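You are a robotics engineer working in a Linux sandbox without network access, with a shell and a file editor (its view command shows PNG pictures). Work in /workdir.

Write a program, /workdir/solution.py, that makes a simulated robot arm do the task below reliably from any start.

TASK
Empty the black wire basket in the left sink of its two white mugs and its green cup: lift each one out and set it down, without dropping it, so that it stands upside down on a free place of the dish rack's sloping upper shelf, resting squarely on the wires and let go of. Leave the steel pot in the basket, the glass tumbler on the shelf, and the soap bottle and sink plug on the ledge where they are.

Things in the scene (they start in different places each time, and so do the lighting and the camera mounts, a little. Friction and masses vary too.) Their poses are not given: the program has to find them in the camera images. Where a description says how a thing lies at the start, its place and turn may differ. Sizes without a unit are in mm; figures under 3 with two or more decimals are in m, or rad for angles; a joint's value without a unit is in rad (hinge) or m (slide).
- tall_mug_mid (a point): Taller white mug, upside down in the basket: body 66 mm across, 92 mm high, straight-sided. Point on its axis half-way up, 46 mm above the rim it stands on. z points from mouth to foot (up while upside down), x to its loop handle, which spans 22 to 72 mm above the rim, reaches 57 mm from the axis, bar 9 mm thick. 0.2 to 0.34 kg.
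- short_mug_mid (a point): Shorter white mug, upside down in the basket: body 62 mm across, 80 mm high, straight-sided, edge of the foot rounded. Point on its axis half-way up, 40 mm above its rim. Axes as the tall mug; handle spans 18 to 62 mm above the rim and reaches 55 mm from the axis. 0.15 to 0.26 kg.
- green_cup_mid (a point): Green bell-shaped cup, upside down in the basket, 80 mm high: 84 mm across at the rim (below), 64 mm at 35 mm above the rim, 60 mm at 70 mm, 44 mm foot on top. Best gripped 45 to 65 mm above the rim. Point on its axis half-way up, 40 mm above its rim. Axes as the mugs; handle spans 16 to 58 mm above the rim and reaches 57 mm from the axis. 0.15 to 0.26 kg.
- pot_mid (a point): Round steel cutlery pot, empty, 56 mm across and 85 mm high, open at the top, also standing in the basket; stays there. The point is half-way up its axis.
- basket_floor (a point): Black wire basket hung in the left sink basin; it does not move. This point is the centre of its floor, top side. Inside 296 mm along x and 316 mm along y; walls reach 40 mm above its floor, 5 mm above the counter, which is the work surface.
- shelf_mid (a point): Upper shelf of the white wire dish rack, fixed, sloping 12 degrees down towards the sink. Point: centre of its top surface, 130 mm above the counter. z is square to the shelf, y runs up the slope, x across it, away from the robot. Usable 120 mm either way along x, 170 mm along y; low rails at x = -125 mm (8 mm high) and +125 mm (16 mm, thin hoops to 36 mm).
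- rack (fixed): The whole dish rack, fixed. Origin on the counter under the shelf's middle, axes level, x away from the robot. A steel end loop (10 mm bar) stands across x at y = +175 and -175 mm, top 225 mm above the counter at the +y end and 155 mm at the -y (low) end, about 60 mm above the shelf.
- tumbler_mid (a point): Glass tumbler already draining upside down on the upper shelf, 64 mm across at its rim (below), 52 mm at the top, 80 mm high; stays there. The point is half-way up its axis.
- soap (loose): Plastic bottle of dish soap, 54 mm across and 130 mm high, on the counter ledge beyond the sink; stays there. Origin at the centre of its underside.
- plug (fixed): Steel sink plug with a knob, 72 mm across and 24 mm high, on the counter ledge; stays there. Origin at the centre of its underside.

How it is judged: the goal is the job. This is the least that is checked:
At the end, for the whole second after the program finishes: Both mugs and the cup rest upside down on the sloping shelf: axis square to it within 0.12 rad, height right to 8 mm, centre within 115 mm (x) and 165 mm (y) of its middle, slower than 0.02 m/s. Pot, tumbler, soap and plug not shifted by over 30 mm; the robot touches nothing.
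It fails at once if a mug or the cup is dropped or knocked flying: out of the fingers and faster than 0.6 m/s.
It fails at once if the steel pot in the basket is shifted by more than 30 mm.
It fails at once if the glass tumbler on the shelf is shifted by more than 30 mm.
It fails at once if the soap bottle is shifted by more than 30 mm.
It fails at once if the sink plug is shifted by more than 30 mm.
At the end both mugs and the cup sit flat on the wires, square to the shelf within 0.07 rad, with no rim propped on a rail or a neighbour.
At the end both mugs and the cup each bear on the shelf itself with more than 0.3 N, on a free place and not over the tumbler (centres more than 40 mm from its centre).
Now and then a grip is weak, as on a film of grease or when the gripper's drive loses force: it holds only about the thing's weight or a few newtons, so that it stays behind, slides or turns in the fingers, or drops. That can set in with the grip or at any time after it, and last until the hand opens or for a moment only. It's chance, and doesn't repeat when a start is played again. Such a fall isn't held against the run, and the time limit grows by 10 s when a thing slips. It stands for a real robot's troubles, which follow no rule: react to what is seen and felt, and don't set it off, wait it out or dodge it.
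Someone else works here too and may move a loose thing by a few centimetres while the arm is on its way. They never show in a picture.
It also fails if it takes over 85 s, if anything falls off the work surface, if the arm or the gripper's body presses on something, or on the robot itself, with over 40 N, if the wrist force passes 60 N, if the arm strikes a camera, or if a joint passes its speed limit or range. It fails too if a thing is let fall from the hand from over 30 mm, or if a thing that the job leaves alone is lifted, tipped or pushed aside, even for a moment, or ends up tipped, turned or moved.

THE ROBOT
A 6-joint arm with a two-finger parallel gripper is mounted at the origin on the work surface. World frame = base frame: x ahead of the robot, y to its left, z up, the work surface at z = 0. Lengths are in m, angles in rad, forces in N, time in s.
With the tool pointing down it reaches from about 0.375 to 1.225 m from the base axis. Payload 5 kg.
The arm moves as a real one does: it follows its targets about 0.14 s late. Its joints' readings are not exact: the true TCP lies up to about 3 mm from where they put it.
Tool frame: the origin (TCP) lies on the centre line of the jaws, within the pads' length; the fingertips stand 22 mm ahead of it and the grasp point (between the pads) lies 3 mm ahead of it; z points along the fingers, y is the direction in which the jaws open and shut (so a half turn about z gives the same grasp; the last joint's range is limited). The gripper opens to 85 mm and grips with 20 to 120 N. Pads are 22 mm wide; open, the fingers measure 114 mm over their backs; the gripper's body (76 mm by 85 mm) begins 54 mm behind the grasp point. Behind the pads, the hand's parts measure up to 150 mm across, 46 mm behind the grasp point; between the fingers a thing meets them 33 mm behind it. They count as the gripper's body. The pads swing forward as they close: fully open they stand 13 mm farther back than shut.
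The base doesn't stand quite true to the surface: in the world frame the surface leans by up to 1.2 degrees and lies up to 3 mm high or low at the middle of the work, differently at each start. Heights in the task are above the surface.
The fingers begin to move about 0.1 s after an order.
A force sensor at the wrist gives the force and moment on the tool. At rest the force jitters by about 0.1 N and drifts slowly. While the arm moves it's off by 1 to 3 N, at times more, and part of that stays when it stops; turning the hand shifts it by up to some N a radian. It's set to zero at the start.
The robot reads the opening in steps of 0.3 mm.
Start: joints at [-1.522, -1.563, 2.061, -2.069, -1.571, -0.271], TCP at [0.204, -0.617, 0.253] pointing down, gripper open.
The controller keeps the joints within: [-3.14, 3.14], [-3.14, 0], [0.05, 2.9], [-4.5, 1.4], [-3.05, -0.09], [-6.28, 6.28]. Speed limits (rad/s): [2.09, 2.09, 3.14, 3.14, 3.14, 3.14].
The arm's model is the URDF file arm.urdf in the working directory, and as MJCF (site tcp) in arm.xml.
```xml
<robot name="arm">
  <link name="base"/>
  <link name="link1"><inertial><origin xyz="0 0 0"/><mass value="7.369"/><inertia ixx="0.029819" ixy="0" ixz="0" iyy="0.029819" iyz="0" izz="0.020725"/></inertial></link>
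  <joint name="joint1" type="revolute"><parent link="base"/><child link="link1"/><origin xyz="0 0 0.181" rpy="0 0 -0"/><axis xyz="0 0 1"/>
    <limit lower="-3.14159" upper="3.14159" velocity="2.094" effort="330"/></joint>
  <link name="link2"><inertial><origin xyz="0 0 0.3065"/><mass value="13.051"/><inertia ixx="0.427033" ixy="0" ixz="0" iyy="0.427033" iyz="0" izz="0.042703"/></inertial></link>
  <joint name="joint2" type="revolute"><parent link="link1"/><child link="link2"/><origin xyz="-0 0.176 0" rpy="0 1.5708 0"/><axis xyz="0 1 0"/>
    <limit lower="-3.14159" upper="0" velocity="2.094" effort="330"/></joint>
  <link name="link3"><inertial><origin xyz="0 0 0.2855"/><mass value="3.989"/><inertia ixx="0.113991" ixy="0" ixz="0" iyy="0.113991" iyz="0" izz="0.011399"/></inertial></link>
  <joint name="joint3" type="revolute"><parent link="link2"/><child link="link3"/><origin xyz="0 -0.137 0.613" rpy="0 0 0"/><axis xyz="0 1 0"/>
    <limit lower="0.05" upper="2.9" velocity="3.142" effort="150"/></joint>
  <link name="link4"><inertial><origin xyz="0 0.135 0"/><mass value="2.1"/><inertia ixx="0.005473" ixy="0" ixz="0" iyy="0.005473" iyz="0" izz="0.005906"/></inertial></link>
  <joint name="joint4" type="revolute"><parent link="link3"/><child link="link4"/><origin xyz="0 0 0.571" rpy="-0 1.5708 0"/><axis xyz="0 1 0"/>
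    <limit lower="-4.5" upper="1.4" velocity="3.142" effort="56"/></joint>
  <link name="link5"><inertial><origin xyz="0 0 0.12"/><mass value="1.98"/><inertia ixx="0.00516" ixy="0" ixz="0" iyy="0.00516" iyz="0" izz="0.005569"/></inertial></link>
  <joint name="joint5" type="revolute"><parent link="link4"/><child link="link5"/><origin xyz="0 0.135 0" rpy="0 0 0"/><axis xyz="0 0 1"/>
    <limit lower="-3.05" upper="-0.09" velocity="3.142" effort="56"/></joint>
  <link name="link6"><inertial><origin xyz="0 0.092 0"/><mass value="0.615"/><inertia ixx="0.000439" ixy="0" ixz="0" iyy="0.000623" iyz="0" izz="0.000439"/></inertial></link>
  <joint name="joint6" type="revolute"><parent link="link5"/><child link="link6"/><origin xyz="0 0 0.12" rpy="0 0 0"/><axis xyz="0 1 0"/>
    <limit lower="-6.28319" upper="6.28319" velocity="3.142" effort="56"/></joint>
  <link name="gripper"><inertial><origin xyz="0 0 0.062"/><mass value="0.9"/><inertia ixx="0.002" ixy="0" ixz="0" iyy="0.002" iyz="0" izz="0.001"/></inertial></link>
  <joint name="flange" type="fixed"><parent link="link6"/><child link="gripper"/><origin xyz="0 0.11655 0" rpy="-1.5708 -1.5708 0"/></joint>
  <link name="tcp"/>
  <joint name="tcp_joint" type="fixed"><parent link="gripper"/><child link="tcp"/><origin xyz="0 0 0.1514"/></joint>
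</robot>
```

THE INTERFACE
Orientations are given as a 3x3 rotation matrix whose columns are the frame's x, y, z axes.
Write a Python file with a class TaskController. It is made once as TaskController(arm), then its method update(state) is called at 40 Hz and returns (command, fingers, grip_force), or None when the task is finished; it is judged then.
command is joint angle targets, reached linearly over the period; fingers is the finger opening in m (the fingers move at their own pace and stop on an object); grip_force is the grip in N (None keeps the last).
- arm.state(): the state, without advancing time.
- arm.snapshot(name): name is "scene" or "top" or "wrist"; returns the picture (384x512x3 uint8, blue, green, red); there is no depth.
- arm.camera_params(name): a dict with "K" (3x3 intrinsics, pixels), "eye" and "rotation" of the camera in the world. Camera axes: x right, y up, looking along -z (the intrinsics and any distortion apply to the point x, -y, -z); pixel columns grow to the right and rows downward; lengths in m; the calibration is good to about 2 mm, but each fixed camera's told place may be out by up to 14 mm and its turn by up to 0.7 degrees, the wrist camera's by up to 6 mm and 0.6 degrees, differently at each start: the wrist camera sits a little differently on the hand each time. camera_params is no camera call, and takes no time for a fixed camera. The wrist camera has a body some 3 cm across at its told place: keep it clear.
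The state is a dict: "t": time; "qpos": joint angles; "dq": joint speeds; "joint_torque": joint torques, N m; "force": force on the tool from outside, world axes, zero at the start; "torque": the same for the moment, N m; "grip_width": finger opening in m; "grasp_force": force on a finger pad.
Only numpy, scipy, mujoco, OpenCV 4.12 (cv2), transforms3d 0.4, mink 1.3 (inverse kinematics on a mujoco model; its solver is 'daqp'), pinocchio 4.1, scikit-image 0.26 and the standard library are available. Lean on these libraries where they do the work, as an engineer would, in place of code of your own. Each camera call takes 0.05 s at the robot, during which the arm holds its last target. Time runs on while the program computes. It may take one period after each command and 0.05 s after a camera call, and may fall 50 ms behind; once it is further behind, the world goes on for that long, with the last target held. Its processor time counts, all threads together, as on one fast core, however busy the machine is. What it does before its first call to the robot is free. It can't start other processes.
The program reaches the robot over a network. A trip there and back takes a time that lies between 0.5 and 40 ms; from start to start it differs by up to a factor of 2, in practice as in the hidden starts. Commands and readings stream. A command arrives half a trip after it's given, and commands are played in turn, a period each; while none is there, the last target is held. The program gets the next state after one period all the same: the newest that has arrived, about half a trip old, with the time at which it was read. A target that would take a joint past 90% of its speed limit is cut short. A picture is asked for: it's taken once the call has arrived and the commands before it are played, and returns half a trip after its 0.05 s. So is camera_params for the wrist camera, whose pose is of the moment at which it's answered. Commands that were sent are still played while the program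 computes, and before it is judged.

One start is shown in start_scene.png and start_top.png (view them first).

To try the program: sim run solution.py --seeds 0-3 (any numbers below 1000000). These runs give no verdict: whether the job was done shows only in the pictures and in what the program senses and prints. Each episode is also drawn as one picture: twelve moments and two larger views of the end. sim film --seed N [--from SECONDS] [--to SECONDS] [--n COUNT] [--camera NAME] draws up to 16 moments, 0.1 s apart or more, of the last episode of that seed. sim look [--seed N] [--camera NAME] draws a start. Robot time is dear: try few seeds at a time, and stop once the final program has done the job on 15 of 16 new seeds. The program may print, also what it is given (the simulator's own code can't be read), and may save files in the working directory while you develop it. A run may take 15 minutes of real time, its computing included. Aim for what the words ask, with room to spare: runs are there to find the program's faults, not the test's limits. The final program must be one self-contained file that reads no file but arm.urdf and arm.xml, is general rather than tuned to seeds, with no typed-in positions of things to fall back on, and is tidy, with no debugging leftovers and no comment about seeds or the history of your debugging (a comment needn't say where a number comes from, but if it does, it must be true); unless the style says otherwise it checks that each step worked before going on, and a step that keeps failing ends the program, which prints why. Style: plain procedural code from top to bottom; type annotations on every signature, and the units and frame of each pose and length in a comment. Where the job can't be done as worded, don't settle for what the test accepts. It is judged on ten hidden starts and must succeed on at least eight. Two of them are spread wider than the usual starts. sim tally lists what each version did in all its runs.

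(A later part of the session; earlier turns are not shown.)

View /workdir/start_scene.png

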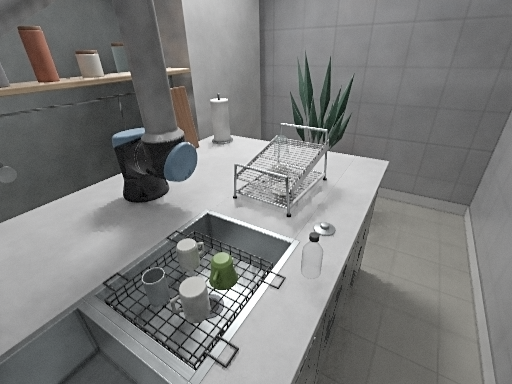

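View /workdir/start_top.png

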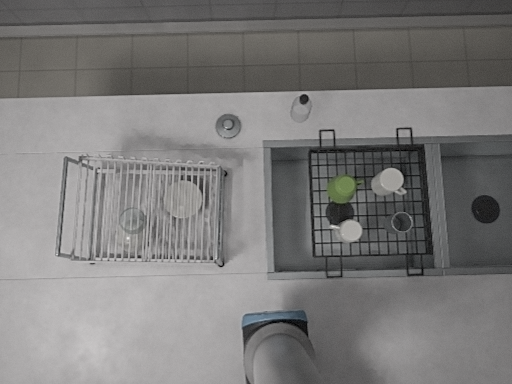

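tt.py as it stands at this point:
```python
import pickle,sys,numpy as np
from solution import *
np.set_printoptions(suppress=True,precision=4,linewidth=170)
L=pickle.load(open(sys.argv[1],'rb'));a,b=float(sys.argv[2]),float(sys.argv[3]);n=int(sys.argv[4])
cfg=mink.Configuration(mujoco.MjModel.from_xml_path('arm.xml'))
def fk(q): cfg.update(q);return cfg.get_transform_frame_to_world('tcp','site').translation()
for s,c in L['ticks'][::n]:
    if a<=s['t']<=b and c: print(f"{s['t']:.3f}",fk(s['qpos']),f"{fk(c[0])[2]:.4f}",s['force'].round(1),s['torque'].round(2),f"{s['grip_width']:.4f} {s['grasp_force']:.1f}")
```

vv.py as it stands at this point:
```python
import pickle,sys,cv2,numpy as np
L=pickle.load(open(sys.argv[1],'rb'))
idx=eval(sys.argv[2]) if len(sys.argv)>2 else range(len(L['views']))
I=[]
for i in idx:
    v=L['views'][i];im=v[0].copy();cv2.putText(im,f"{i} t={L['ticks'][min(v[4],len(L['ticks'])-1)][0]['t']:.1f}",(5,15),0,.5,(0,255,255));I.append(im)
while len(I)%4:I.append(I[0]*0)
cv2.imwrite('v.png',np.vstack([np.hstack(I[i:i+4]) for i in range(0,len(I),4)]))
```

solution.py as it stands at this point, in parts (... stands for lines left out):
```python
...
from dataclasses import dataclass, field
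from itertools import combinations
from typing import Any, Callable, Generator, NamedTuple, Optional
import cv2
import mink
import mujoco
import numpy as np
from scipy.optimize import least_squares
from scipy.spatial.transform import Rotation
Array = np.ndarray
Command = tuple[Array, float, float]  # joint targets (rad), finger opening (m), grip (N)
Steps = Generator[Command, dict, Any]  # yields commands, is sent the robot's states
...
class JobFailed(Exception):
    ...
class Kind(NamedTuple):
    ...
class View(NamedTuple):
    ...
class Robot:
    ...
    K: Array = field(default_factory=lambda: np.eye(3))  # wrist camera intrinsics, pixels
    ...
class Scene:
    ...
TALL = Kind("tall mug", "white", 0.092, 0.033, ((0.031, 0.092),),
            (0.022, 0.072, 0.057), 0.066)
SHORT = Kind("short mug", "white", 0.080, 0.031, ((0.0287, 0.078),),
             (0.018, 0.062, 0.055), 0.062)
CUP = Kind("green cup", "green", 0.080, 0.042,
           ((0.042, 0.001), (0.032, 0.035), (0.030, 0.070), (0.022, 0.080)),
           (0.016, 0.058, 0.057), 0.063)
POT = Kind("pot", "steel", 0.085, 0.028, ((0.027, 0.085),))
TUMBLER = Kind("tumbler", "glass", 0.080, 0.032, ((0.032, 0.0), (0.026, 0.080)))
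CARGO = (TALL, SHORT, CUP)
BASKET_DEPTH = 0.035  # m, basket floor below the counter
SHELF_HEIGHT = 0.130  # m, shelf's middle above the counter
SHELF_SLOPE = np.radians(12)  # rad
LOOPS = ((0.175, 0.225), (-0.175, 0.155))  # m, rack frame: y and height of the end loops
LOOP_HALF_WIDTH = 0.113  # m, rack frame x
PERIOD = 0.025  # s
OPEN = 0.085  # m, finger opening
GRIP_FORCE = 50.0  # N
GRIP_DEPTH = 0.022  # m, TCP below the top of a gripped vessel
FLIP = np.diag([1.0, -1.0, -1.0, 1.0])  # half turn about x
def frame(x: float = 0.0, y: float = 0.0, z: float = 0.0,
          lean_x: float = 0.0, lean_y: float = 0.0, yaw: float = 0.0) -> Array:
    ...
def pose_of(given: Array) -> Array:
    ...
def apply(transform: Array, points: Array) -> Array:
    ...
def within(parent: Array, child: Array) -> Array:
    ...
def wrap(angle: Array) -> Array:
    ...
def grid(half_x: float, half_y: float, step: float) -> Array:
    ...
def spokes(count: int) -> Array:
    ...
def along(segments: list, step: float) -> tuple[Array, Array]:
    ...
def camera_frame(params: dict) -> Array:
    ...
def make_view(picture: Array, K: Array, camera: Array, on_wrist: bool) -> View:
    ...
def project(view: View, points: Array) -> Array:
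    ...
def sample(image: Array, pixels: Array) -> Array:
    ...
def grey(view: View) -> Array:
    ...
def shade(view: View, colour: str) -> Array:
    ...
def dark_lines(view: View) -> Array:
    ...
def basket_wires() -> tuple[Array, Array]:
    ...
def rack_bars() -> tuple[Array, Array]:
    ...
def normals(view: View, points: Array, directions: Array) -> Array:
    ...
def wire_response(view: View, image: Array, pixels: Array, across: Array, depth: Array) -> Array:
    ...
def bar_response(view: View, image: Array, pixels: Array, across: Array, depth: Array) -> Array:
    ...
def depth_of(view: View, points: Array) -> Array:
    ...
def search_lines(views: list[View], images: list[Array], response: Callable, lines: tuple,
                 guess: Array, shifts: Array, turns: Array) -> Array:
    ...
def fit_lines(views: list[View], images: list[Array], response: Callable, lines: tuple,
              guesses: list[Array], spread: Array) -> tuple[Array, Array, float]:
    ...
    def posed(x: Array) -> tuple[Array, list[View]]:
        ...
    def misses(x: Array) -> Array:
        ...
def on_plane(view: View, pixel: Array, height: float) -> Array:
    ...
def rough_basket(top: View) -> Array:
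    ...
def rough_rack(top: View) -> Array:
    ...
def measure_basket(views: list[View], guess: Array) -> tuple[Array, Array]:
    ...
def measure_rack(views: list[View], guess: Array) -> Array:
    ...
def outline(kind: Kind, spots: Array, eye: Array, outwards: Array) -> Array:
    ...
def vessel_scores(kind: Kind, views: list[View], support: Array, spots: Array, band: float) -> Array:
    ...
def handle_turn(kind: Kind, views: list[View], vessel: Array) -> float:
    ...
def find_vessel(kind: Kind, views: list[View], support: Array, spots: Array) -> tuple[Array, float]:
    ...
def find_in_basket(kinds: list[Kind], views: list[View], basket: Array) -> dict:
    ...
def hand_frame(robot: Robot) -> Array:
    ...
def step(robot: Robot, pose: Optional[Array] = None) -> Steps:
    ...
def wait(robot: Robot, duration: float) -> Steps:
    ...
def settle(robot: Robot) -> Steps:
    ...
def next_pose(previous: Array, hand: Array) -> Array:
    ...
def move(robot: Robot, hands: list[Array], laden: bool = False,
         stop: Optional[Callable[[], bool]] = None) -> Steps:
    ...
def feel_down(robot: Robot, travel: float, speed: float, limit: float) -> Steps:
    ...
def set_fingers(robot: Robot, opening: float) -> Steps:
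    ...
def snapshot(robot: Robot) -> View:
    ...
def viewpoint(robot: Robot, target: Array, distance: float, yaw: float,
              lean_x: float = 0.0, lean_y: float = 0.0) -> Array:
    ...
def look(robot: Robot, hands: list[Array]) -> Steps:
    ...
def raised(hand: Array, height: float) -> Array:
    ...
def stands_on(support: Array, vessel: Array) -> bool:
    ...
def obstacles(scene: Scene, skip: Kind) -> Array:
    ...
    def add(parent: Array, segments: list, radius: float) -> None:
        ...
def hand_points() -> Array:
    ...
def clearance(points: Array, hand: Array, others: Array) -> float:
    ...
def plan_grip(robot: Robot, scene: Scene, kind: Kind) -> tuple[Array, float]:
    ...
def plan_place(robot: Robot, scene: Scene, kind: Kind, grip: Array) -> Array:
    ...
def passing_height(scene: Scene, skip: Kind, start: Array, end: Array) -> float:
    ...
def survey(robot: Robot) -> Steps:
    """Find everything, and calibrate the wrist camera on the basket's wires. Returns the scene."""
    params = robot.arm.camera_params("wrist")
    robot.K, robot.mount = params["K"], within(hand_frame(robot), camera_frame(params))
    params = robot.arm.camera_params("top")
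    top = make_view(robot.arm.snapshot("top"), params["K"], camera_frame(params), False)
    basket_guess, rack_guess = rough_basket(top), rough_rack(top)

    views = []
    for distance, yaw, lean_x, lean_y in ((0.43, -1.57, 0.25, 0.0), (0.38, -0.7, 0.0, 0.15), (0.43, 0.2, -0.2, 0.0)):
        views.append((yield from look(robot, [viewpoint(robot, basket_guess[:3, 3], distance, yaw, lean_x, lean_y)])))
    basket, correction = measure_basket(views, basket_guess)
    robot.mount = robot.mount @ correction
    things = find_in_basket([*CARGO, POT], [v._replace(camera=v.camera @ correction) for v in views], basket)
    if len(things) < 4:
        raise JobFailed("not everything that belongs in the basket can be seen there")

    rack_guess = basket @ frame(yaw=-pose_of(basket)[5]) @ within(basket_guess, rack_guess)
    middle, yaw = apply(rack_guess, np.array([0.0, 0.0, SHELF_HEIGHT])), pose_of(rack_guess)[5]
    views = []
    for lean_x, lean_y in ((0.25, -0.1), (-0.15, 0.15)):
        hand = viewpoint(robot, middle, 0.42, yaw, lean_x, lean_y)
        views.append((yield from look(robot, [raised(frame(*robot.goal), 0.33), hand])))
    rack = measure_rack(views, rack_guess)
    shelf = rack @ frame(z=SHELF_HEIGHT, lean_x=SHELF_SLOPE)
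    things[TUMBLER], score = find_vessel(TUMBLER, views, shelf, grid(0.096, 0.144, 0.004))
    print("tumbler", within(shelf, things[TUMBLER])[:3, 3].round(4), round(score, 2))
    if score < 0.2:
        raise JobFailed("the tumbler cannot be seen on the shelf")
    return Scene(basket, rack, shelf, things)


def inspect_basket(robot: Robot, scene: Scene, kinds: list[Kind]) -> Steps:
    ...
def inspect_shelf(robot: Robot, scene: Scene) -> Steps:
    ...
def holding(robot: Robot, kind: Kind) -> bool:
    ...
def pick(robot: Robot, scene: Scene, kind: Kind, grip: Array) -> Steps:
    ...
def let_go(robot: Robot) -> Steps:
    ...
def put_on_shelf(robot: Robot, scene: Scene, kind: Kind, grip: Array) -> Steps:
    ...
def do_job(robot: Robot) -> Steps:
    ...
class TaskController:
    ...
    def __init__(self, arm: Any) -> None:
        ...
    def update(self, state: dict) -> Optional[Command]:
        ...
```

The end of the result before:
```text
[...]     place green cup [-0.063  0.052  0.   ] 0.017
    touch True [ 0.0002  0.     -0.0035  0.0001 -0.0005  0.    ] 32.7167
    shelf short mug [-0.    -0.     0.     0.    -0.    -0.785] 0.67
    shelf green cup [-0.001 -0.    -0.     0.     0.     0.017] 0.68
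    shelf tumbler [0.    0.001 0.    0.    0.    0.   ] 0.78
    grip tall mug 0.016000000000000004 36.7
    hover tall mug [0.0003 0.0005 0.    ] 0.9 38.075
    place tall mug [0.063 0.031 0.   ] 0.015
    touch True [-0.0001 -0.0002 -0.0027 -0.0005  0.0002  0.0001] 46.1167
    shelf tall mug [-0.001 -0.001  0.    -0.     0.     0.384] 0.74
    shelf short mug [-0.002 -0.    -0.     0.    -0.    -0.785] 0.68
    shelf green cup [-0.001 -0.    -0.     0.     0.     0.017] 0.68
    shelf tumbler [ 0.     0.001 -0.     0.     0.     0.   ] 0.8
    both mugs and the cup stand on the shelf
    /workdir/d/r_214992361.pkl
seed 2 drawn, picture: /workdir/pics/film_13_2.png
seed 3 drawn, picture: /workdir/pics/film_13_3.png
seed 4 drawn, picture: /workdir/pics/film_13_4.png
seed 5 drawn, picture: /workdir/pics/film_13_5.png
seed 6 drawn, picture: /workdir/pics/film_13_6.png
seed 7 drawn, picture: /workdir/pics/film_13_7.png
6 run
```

```bash
cd /workdir; python tt.py d/r_214971595.pkl 13.1 14.5 1; cat > t5.py <<'E'
import pickle,sys,glob
from solution import *
rows=[]
for f in ['d/r_214825853.pkl','d/r_214681948.pkl']:
  L=pickle.load(open(f,'rb'));r=[]
  for i in (4,5):
    im=L['views'][i][0][:260,60:460];r.append(np.clip((im-im.mean())*2.+128,0,255).astype(np.uint8))
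    l=np.log(cv2.GaussianBlur(im.astype(np.float32),(0,0),1.7)+10);l-=l.mean(2,keepdims=True);l-=np.median(l,(0,1));r.append(np.clip(l*2500+128,0,255).astype(np.uint8))
  rows.append(np.hstack(r))
cv2.imwrite('v.png',cv2.resize(np.vstack(rows),None,fx=1.25,fy=1.25))
E
python t5.py
```

View /workdir/v.png

```text
13.108 [ 0.4368 -0.1736  0.0429] 0.0428 [-0.6 -0.   0.1] [-0.01  0.   -0.01] 0.0794 0.0
13.133 [ 0.4368 -0.1736  0.0429] 0.0428 [-0.5  0.2  0.1] [-0.01 -0.   -0.01] 0.0762 0.0
13.158 [ 0.4368 -0.1736  0.0429] 0.0428 [-0.7 -0.  -0. ] [-0.01 -0.01 -0.01] 0.0729 0.0
13.183 [ 0.4368 -0.1736  0.0429] 0.0428 [-0.5 -0.   0.1] [-0.   -0.   -0.01] 0.0693 0.0
13.208 [ 0.4368 -0.1737  0.0429] 0.0428 [-6.   8.3 37.6] [ 2.17  1.41 -0.04] 0.0658 30.2
13.233 [ 0.4371 -0.1739  0.0432] 0.0428 [-9.5 10.  32.7] [3.13 2.7  0.07] 0.0655 46.8
13.258 [ 0.4372 -0.1739  0.0433] 0.0428 [-9.4  8.4 27.7] [2.58 2.54 0.05] 0.0655 48.0
13.283 [ 0.4371 -0.1738  0.0433] 0.0428 [-9.3  7.5 26.7] [2.34 2.49 0.05] 0.0655 48.2
13.308 [ 0.4371 -0.1738  0.0433] 0.0429 [-9.   7.1 26. ] [2.26 2.39 0.05] 0.0655 48.4
13.333 [ 0.4371 -0.1738  0.0433] 0.0430 [-8.8  7.  25.5] [2.22 2.34 0.04] 0.0655 48.5
13.358 [ 0.4371 -0.1738  0.0433] 0.0435 [-8.8  7.1 25.3] [2.2  2.32 0.04] 0.0655 48.6
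13.383 [ 0.4371 -0.1738  0.0433] 0.0443 [-8.7  7.  25.1] [2.19 2.3  0.04] 0.0655 48.6
13.408 [ 0.4371 -0.1738  0.0433] 0.0457 [-0.8 -0.1  2.6] [0.11 0.1  0.  ] 0.0652 56.1
13.433 [ 0.437  -0.1738  0.0432] 0.0476 [-1.1  1.1  4.1] [0.23 0.11 0.02] 0.0652 55.6
13.458 [ 0.437  -0.1737  0.0432] 0.0501 [ 0.2 -0.4 -0.5] [-0.14 -0.2   0.01] 0.0652 55.2
13.483 [ 0.4369 -0.1737  0.0434] 0.0533 [-1.   0.3 -2.2] [ 0.01  0.05 -0.  ] 0.0658 30.6
13.508 [ 0.4368 -0.1736  0.0437] 0.0573 [-0.7  0.5 -2.4] [-0.01  0.01 -0.01] 0.0663 14.2
13.533 [ 0.4367 -0.1735  0.0443] 0.0619 [-0.9  1.2 -1.8] [ 0.2   0.   -0.01] 0.0666 6.3
13.558 [ 0.4366 -0.1735  0.0454] 0.0673 [-0.1  0.6 -1.9] [ 0.09 -0.05  0.  ] 0.0666 5.6
13.583 [ 0.4366 -0.1735  0.0469] 0.0735 [-0.7  0.3 -2.1] [-0.03 -0.    0.  ] 0.0666 4.7
13.608 [ 0.4366 -0.1735  0.0489] 0.0804 [-0.5  0.7 -2.3] [-0.03 -0.    0.  ] 0.0666 4.2
13.633 [ 0.4366 -0.1735  0.0514] 0.0879 [ 0.2  1.  -2.2] [-0.02  0.   -0.  ] 0.0666 3.7
13.658 [ 0.4366 -0.1735  0.0546] 0.0962 [-0.5 -0.1 -2.2] [-0.02  0.   -0.02] 0.0666 3.1
13.683 [ 0.4366 -0.1735  0.0583] 0.1051 [-0.9 -0.5 -2. ] [ 0.02 -0.02 -0.01] 0.0666 2.3
13.708 [ 0.4366 -0.1735  0.0628] 0.1146 [-1.1  0.2 -2.5] [ 0.06 -0.03 -0.01] 0.0666 1.6
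13.733 [ 0.4367 -0.1735  0.0679] 0.1246 [ 0.1  0.2 -2.1] [ 0.11 -0.05 -0.01] 0.0663 2.0
13.758 [ 0.4367 -0.1736  0.0738] 0.1351 [-0.2  0.1  0.1] [ 0.02  0.   -0.01] 0.0644 0.0
13.783 [ 0.4368 -0.1737  0.0803] 0.1459 [-0.2 -0.2 -0.7] [-0.01  0.   -0.  ] 0.0609 0.0
13.808 [ 0.4369 -0.1737  0.0875] 0.1459 [ 1.3 -0.4 -1. ] [-0.01 -0.   -0.02] 0.0573 0.0
13.833 [ 0.437  -0.1738  0.0953] 0.1459 [ 0.6 -0.9  0.3] [-0.02 -0.01 -0.01] 0.0535 0.0
13.858 [ 0.4371 -0.1739  0.1037] 0.1459 [ 0.3 -1.1  0.2] [-0.01 -0.01 -0.01] 0.0497 0.0
13.883 [ 0.4373 -0.1741  0.1124] 0.1459 [-0.7 -1.2  2.2] [ 0.03  0.03 -0.02] 0.0459 0.0
13.908 [ 0.4375 -0.1743  0.1206] 0.1459 [-1.2 -0.5  3.3] [-0.02 -0.02 -0.01] 0.0420 0.0
13.933 [ 0.4378 -0.1745  0.1275] 0.1459 [-0.3 -0.6  2.4] [-0.04 -0.04 -0.01] 0.0382 0.0
13.958 [ 0.4379 -0.1746  0.1328] 0.1459 [-0.1 -0.6  2.3] [-0.03 -0.04 -0.02] 0.0341 0.0
13.983 [ 0.4379 -0.1745  0.1368] 0.1459 [-1.   1.3  2. ] [-0.01 -0.01 -0.02] 0.0303 0.0
14.008 [ 0.4378 -0.1744  0.1396] 0.1459 [-1.3  0.3  1.6] [-0.01 -0.   -0.01] 0.0262 0.0
14.033 [ 0.4376 -0.1743  0.1416] 0.1459 [-0.5 -0.7  1.4] [-0.01  0.01 -0.01] 0.0221 0.0
14.058 [ 0.4375 -0.1742  0.143 ] 0.1459 [-0.5  0.1  1. ] [ 0.    0.01 -0.02] 0.0183 0.0
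14.083 [ 0.4373 -0.174   0.1439] 0.1459 [-0.9  0.   0.1] [ 0.01  0.   -0.01] 0.0142 0.0
14.108 [ 0.4372 -0.1739  0.1446] 0.1459 [-1.3  0.1  0.8] [ 0.    0.01 -0.02] 0.0101 0.0
14.133 [ 0.4371 -0.1739  0.145 ] 0.1459 [-1.   0.   0.7] [ 0.01  0.   -0.01] 0.0060 0.0
14.158 [ 0.437  -0.1738  0.1453] 0.1459 [-0.5  0.3  0.6] [ 0.    0.   -0.02] 0.0022 0.0
14.183 [ 0.437  -0.1738  0.1455] 0.1459 [-0.5  0.1  0.3] [-0.    0.01 -0.01] 0.0003 0.0
14.208 [ 0.4369 -0.1737  0.1456] 0.1459 [-0.5  0.1  0.3] [-0.01  0.   -0.01] 0.0000 0.0
14.233 [ 0.4369 -0.1737  0.1457] 0.1459 [-0.7 -0.  -0.1] [-0.   -0.01 -0.01] 0.0000 0.0
14.258 [ 0.4369 -0.1737  0.1458] 0.1459 [-0.6 -0.   0.1] [-0.01 -0.   -0.01] 0.0000 0.0
14.283 [ 0.4369 -0.1737  0.1459] 0.1459 [-0.7  0.  -0.1] [-0.   -0.01 -0.01] 0.0000 0.0
14.308 [ 0.4369 -0.1737  0.1459] 0.1459 [-0.7  0.3  0. ] [-0.   -0.   -0.01] 0.0000 0.0
14.333 [ 0.4368 -0.1736  0.1459] 0.1459 [-0.7  0.1 -0.1] [-0.   -0.01 -0.02] 0.0000 0.0
14.358 [ 0.4368 -0.1736  0.1459] 0.1459 [-0.6 -0.1 -0. ] [-0.   -0.01 -0.02] 0.0000 0.0
14.383 [ 0.4368 -0.1736  0.1459] 0.1459 [-0.6  0.1 -0.1] [-0.   -0.01 -0.01] 0.0000 0.0
14.408 [ 0.4368 -0.1736  0.1459] 0.1459 [-0.7  0.2 -0.1] [-0.    0.   -0.01] 0.0025 0.0
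14.433 [ 0.4368 -0.1736  0.1459] 0.1459 [-0.5  0.2 -0.1] [ 0.    0.   -0.02] 0.0060 0.0
14.458 [ 0.4368 -0.1736  0.1459] 0.1459 [-0.6  0.3 -0.1] [-0.01 -0.01 -0.01] 0.0096 0.0
14.483 [ 0.4368 -0.1736  0.1459] 0.1459 [-0.5  0.1 -0.1] [ 0.   -0.   -0.02] 0.0134 0.0
```

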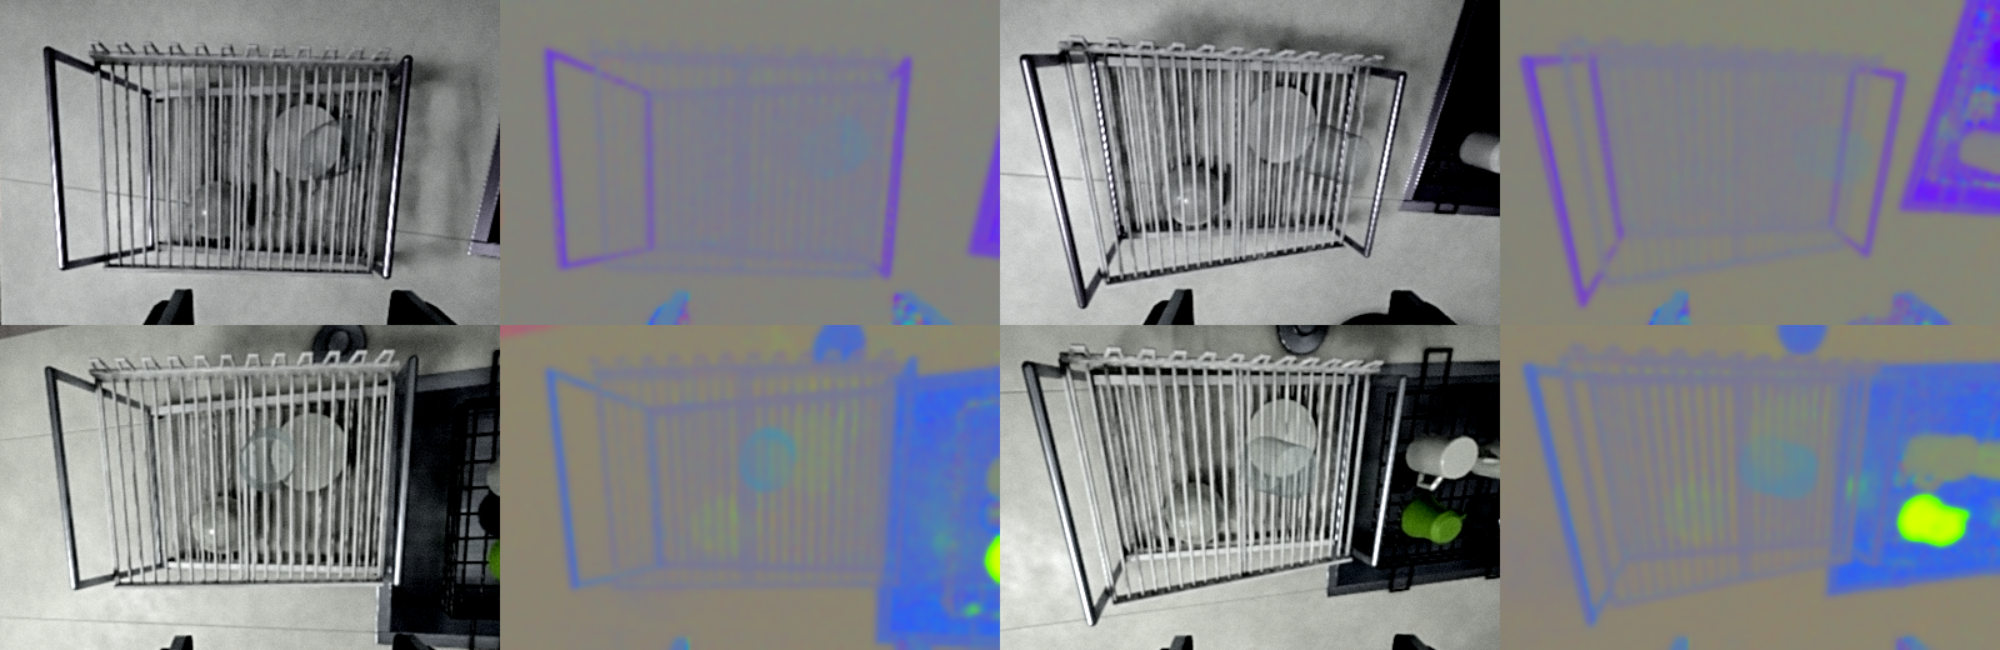

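```bash
cd /workdir; cat > dips.py <<'E'
import pickle,glob,sys,numpy as np
for f in sys.argv[1:]:
    L=pickle.load(open(f,'rb'));run=[]
    for s,c in L['ticks']:
        if c and c[1]==0 and (run or s['grasp_force']>10): run.append((s['t'],s['grasp_force'],s['grip_width']))
        elif run:
            a=np.array(run)[4:];run=[]
            if len(a) and (a[:,1].min()<.6*np.median(a[:,1]) or a[:,1].min()<12 or np.ptp(a[:,2])>.0015): print(f,f"grip at {a[0,0]-.1:.2f} until {a[-1,0]:.2f} minF {a[:,1].min():.1f} first low {a[np.argmax(a[:,1]<12),0]:.2f} width {a[:,2].min():.4f}-{a[:,2].max():.4f}")
E
python dips.py d/r_*
cat > inject0.py <<'E'

import random
_step=step;_H={'n':0,'drop':None}
def step(robot,pose=None):
    if robot.opening==0 and robot.state['grasp_force']>10 and robot.state['grip_width']>.05:
        _H['n']+=1
        if _H['n']==_H['drop']: robot.opening=robot.state['grip_width']+.004; print('DROP',robot.state['t'],robot.goal.round(3));_H['drop']=None
    return (yield from _step(robot,pose))
_hold=holding
def holding(robot,kind): return _hold(robot,kind) and robot.state['grasp_force']>1
def do_job(robot):
    scene=yield from survey(robot)
    for kind in CARGO:
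        grip=plan_grip(robot,scene,kind)[0]
        yield from move(robot,[raised(frame(*robot.goal),.33),raised(scene.things[kind]@grip,.3)])
        _H['n']=0;_H['drop']=random.randint(28,95)
        if (yield from pick(robot,scene,kind,grip)):
            yield from put_on_shelf(robot,scene,kind,grip)
            yield from set_fingers(robot,OPEN)
    yield from move(robot,[raised(frame(*robot.goal),.35),frame(.25,-.55,.35)])
E
sed 's/if score < 0.2:/if score < 0.1:/' solution.py | cat - inject0.py suffix.py > dev_drop.py; sim run dev_drop.py --seeds 8-11 | grep -E 'seed|DROP|peaks|pkl|longer'
```

```text
d/r_214971595.pkl grip at 13.21 until 14.23 minF 0.0 first low 13.53 width 0.0000-0.0666
seed 8: ran (29.46 s, 0.83 s of it while the program computed)
  peaks (forces smoothed over 0.04 s; joint_speed as a share of its limit): {'wrist_N': 26.57, 'joint_speed': 0.8}
    DROP 14.2083 [0.455 0.151 0.338 0.146 0.011 1.436]
    the short mug is no longer where it was seen
    DROP 24.8167 [0.48  0.061 0.326 0.128 0.011 3.757]
    /workdir/d/r_215148199.pkl
seed 9: ran (30.77 s, 0.72 s of it while the program computed)
  peaks (forces smoothed over 0.04 s; joint_speed as a share of its limit): {'wrist_N': 26.62, 'joint_speed': 0.61}
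    DROP 14.0083 [ 0.58  -0.304  0.319 -0.001  0.011  0.534]
    DROP 20.5917 [0.479 0.041 0.327 0.075 0.018 0.856]
    DROP 26.5167 [ 0.615 -0.197  0.187 -0.002  0.011  0.384]
    /workdir/d/r_215158326.pkl
seed 10: ran (30.73 s, 0.9 s of it while the program computed)
  peaks (forces smoothed over 0.04 s; joint_speed as a share of its limit): {'wrist_N': 19.89, 'joint_speed': 0.77}
    DROP 13.6333 [ 0.604 -0.199  0.196  0.014  0.012  0.994]
    DROP 19.55 [ 0.471 -0.329  0.262  0.014  0.012  0.946]
    DROP 26.3917 [ 0.521 -0.042  0.334  0.096  0.009  0.865]
    /workdir/d/r_215153286.pkl
seed 11: ran (34.88 s, 0.87 s of it while the program computed)
  peaks (forces smoothed over 0.04 s; joint_speed as a share of its limit): {'wrist_N': 36.33, 'joint_speed': 0.74}
    DROP 14.525 [ 0.535  0.107  0.334  0.104 -0.007 -0.738]
    DROP 21.6333 [ 0.494  0.166  0.322  0.12  -0.007 -1.   ]
    DROP 30.0583 [ 0.491  0.155  0.321  0.134 -0.006  0.844]
    /workdir/d/r_215159677.pkl
seed 8 drawn, picture: /workdir/pics/film_17_8.png
seed 9 drawn, picture: /workdir/pics/film_17_9.png
seed 10 drawn, picture: /workdir/pics/film_17_10.png
seed 11 drawn, picture: /workdir/pics/film_17_11.png
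```

```bash
cd /workdir; python - <<'E'
import cv2,numpy as np
I=[cv2.resize(cv2.imread(f'pics/film_17_{s}.png')[740:1040,620:1200],None,fx=1.7,fy=1.7) for s in (8,9,10,11)]
cv2.imwrite('v.png',np.vstack([np.hstack(I[:2]),np.hstack(I[2:])]))
E
```

View /workdir/v.png

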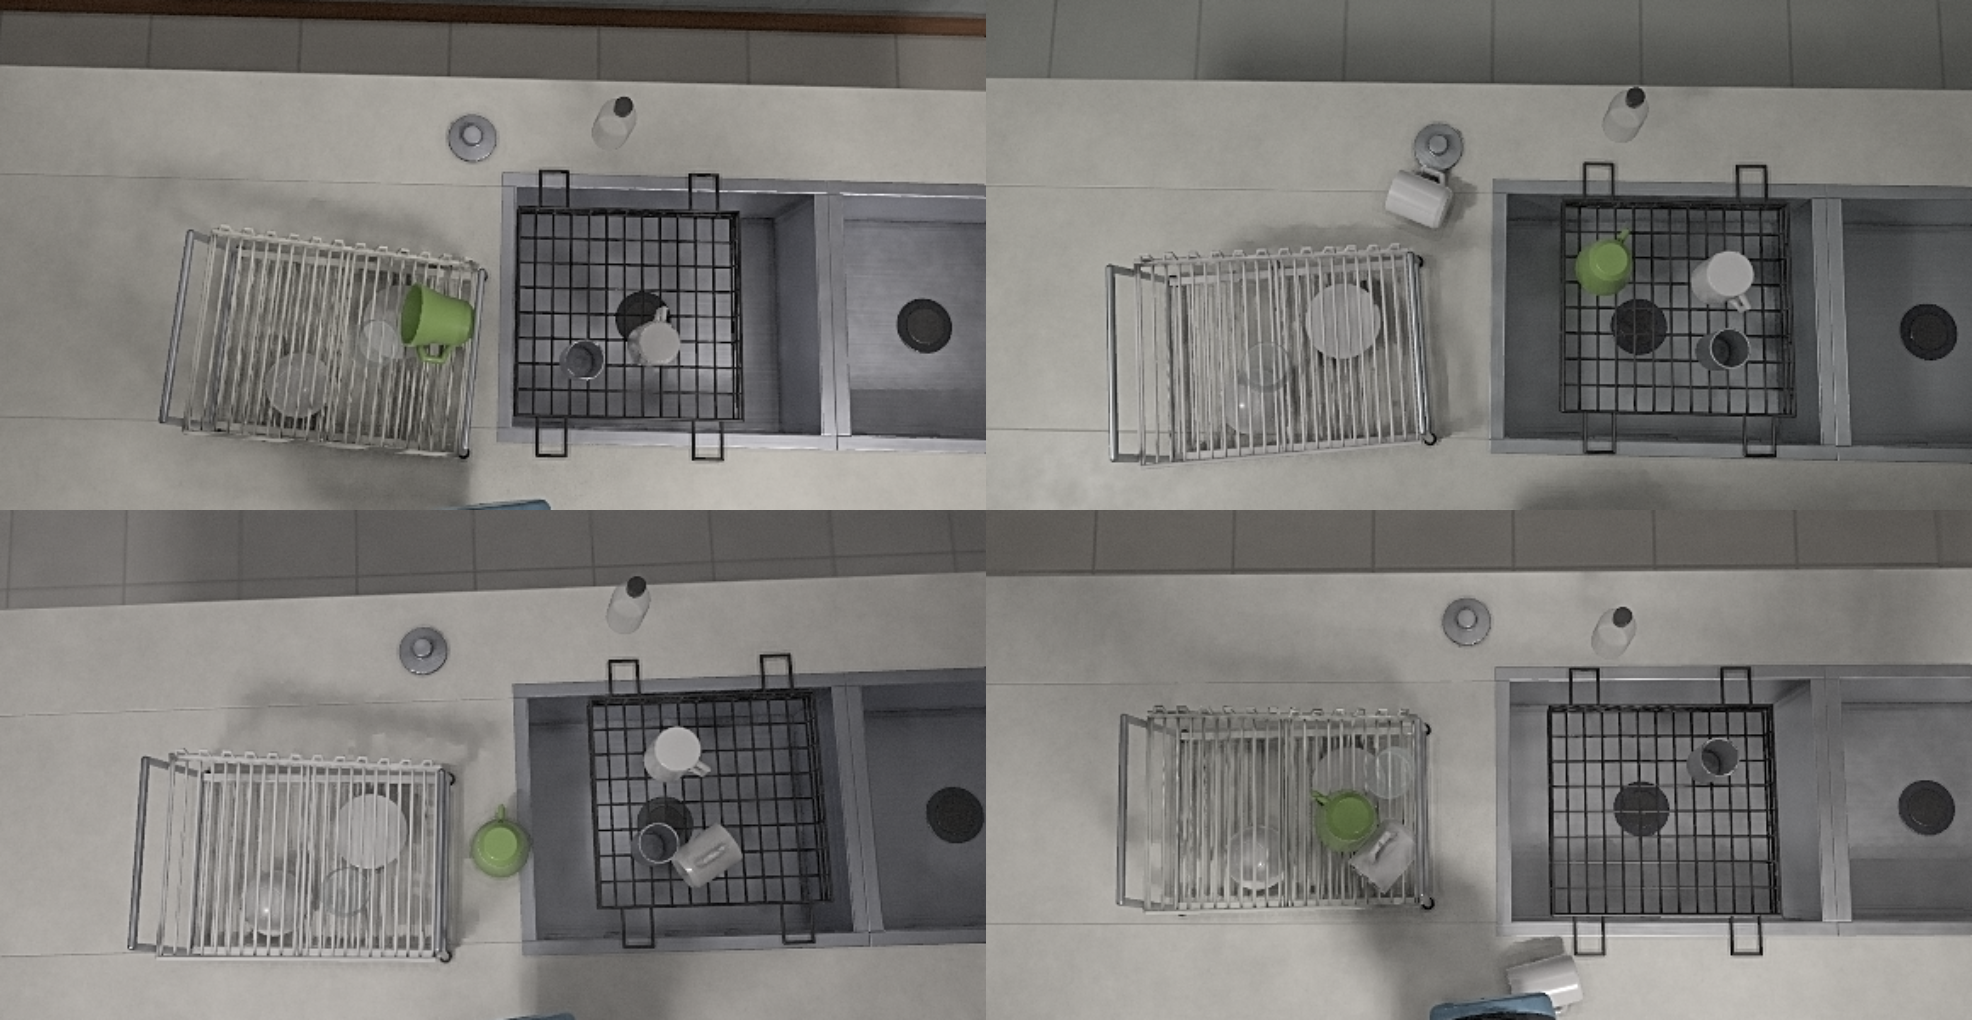

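```bash
cd /workdir; cat > t6.py <<'E'
import pickle,sys,glob
from solution import *
np.set_printoptions(suppress=True,precision=3,linewidth=170)
for f in sorted(glob.glob('d/r_*')):
    L=pickle.load(open(f,'rb'))
    V=[make_view(*v[:4]) for v in L['views'][:6]]
    if 'scene' in L: sh=L['scene'][2];T=L['scene'][3]['tumbler']
    else: sh=frame(0.4011,0.3432,0.0085,0.0212,-0.0013,0.0768)@frame(z=.13,lean_x=SHELF_SLOPE);T=sh@frame(.0252,-.1009)
    out=[]
    for v in V[4:6]:
        o=spokes(32);e=outline(TUMBLER,np.zeros((1,3)),within(T,v.camera)[:3,3],o);im=cv2.GaussianBlur(v.log,(0,0),1.5)
        d=(sample(im,project(v,apply(T,e-.005*o)))-sample(im,project(v,apply(T,e+.005*o))))[0]
        c=np.c_[d[:,0]-d[:,2],d[:,1]-d[:,2],d.mean(1)];out+=[c.mean(0),c.std(0)]
    sp=grid(.096,.144,.004);s=vessel_scores(TUMBLER,V[4:6],sh,sp,.005);far=np.linalg.norm(sp-within(sh,T)[:3,3],axis=1)>.03
    print(f[-13:],*out,f"{s[~far].max():.2f} {s[far].max():.2f}")
E
python t6.py; python vv.py d/r_215148199.pkl '[3,6,7,8]'
```

View /workdir/v.png

```text
214681948.pkl [0.019 0.013 0.013] [0.006 0.004 0.1  ] [ 0.015  0.011 -0.028] [0.006 0.003 0.071] 0.49 0.02
214689018.pkl [0.019 0.012 0.002] [0.006 0.004 0.084] [ 0.011  0.009 -0.019] [0.004 0.004 0.064] 0.45 0.10
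214825853.pkl [ 0.006  0.005 -0.022] [0.003 0.002 0.111] [ 0.005  0.004 -0.03 ] [0.002 0.001 0.049] 0.19 0.01
214898173.pkl [ 0.014  0.015 -0.149] [0.006 0.005 0.071] [ 0.016  0.017 -0.023] [0.008 0.007 0.062] 0.57 0.07
214901443.pkl [ 0.038  0.028 -0.035] [0.01  0.007 0.116] [0.026 0.02  0.01 ] [0.007 0.005 0.111] 0.79 0.08
214905903.pkl [ 0.032  0.032 -0.032] [0.009 0.008 0.058] [0.028 0.027 0.045] [0.006 0.005 0.082] 0.86 0.16
214971595.pkl [ 0.033  0.026 -0.043] [0.01  0.008 0.083] [ 0.026  0.021 -0.018] [0.01  0.008 0.101] 0.78 0.15
214992361.pkl [ 0.023  0.023 -0.042] [0.006 0.006 0.155] [0.014 0.016 0.014] [0.006 0.004 0.106] 0.67 0.08
215148199.pkl [0.014 0.008 0.037] [0.004 0.003 0.101] [ 0.012  0.008 -0.055] [0.006 0.003 0.083] 0.36 0.08
215153286.pkl [0.021 0.015 0.002] [0.007 0.004 0.145] [0.013 0.009 0.025] [0.008 0.003 0.117] 0.47 0.13
215158326.pkl [ 0.013  0.009 -0.025] [0.005 0.004 0.094] [ 0.012  0.01  -0.02 ] [0.004 0.003 0.109] 0.40 0.04
215159677.pkl [ 0.018  0.012 -0.005] [0.004 0.004 0.086] [ 0.014  0.009 -0.011] [0.004 0.002 0.092] 0.45 0.05
```

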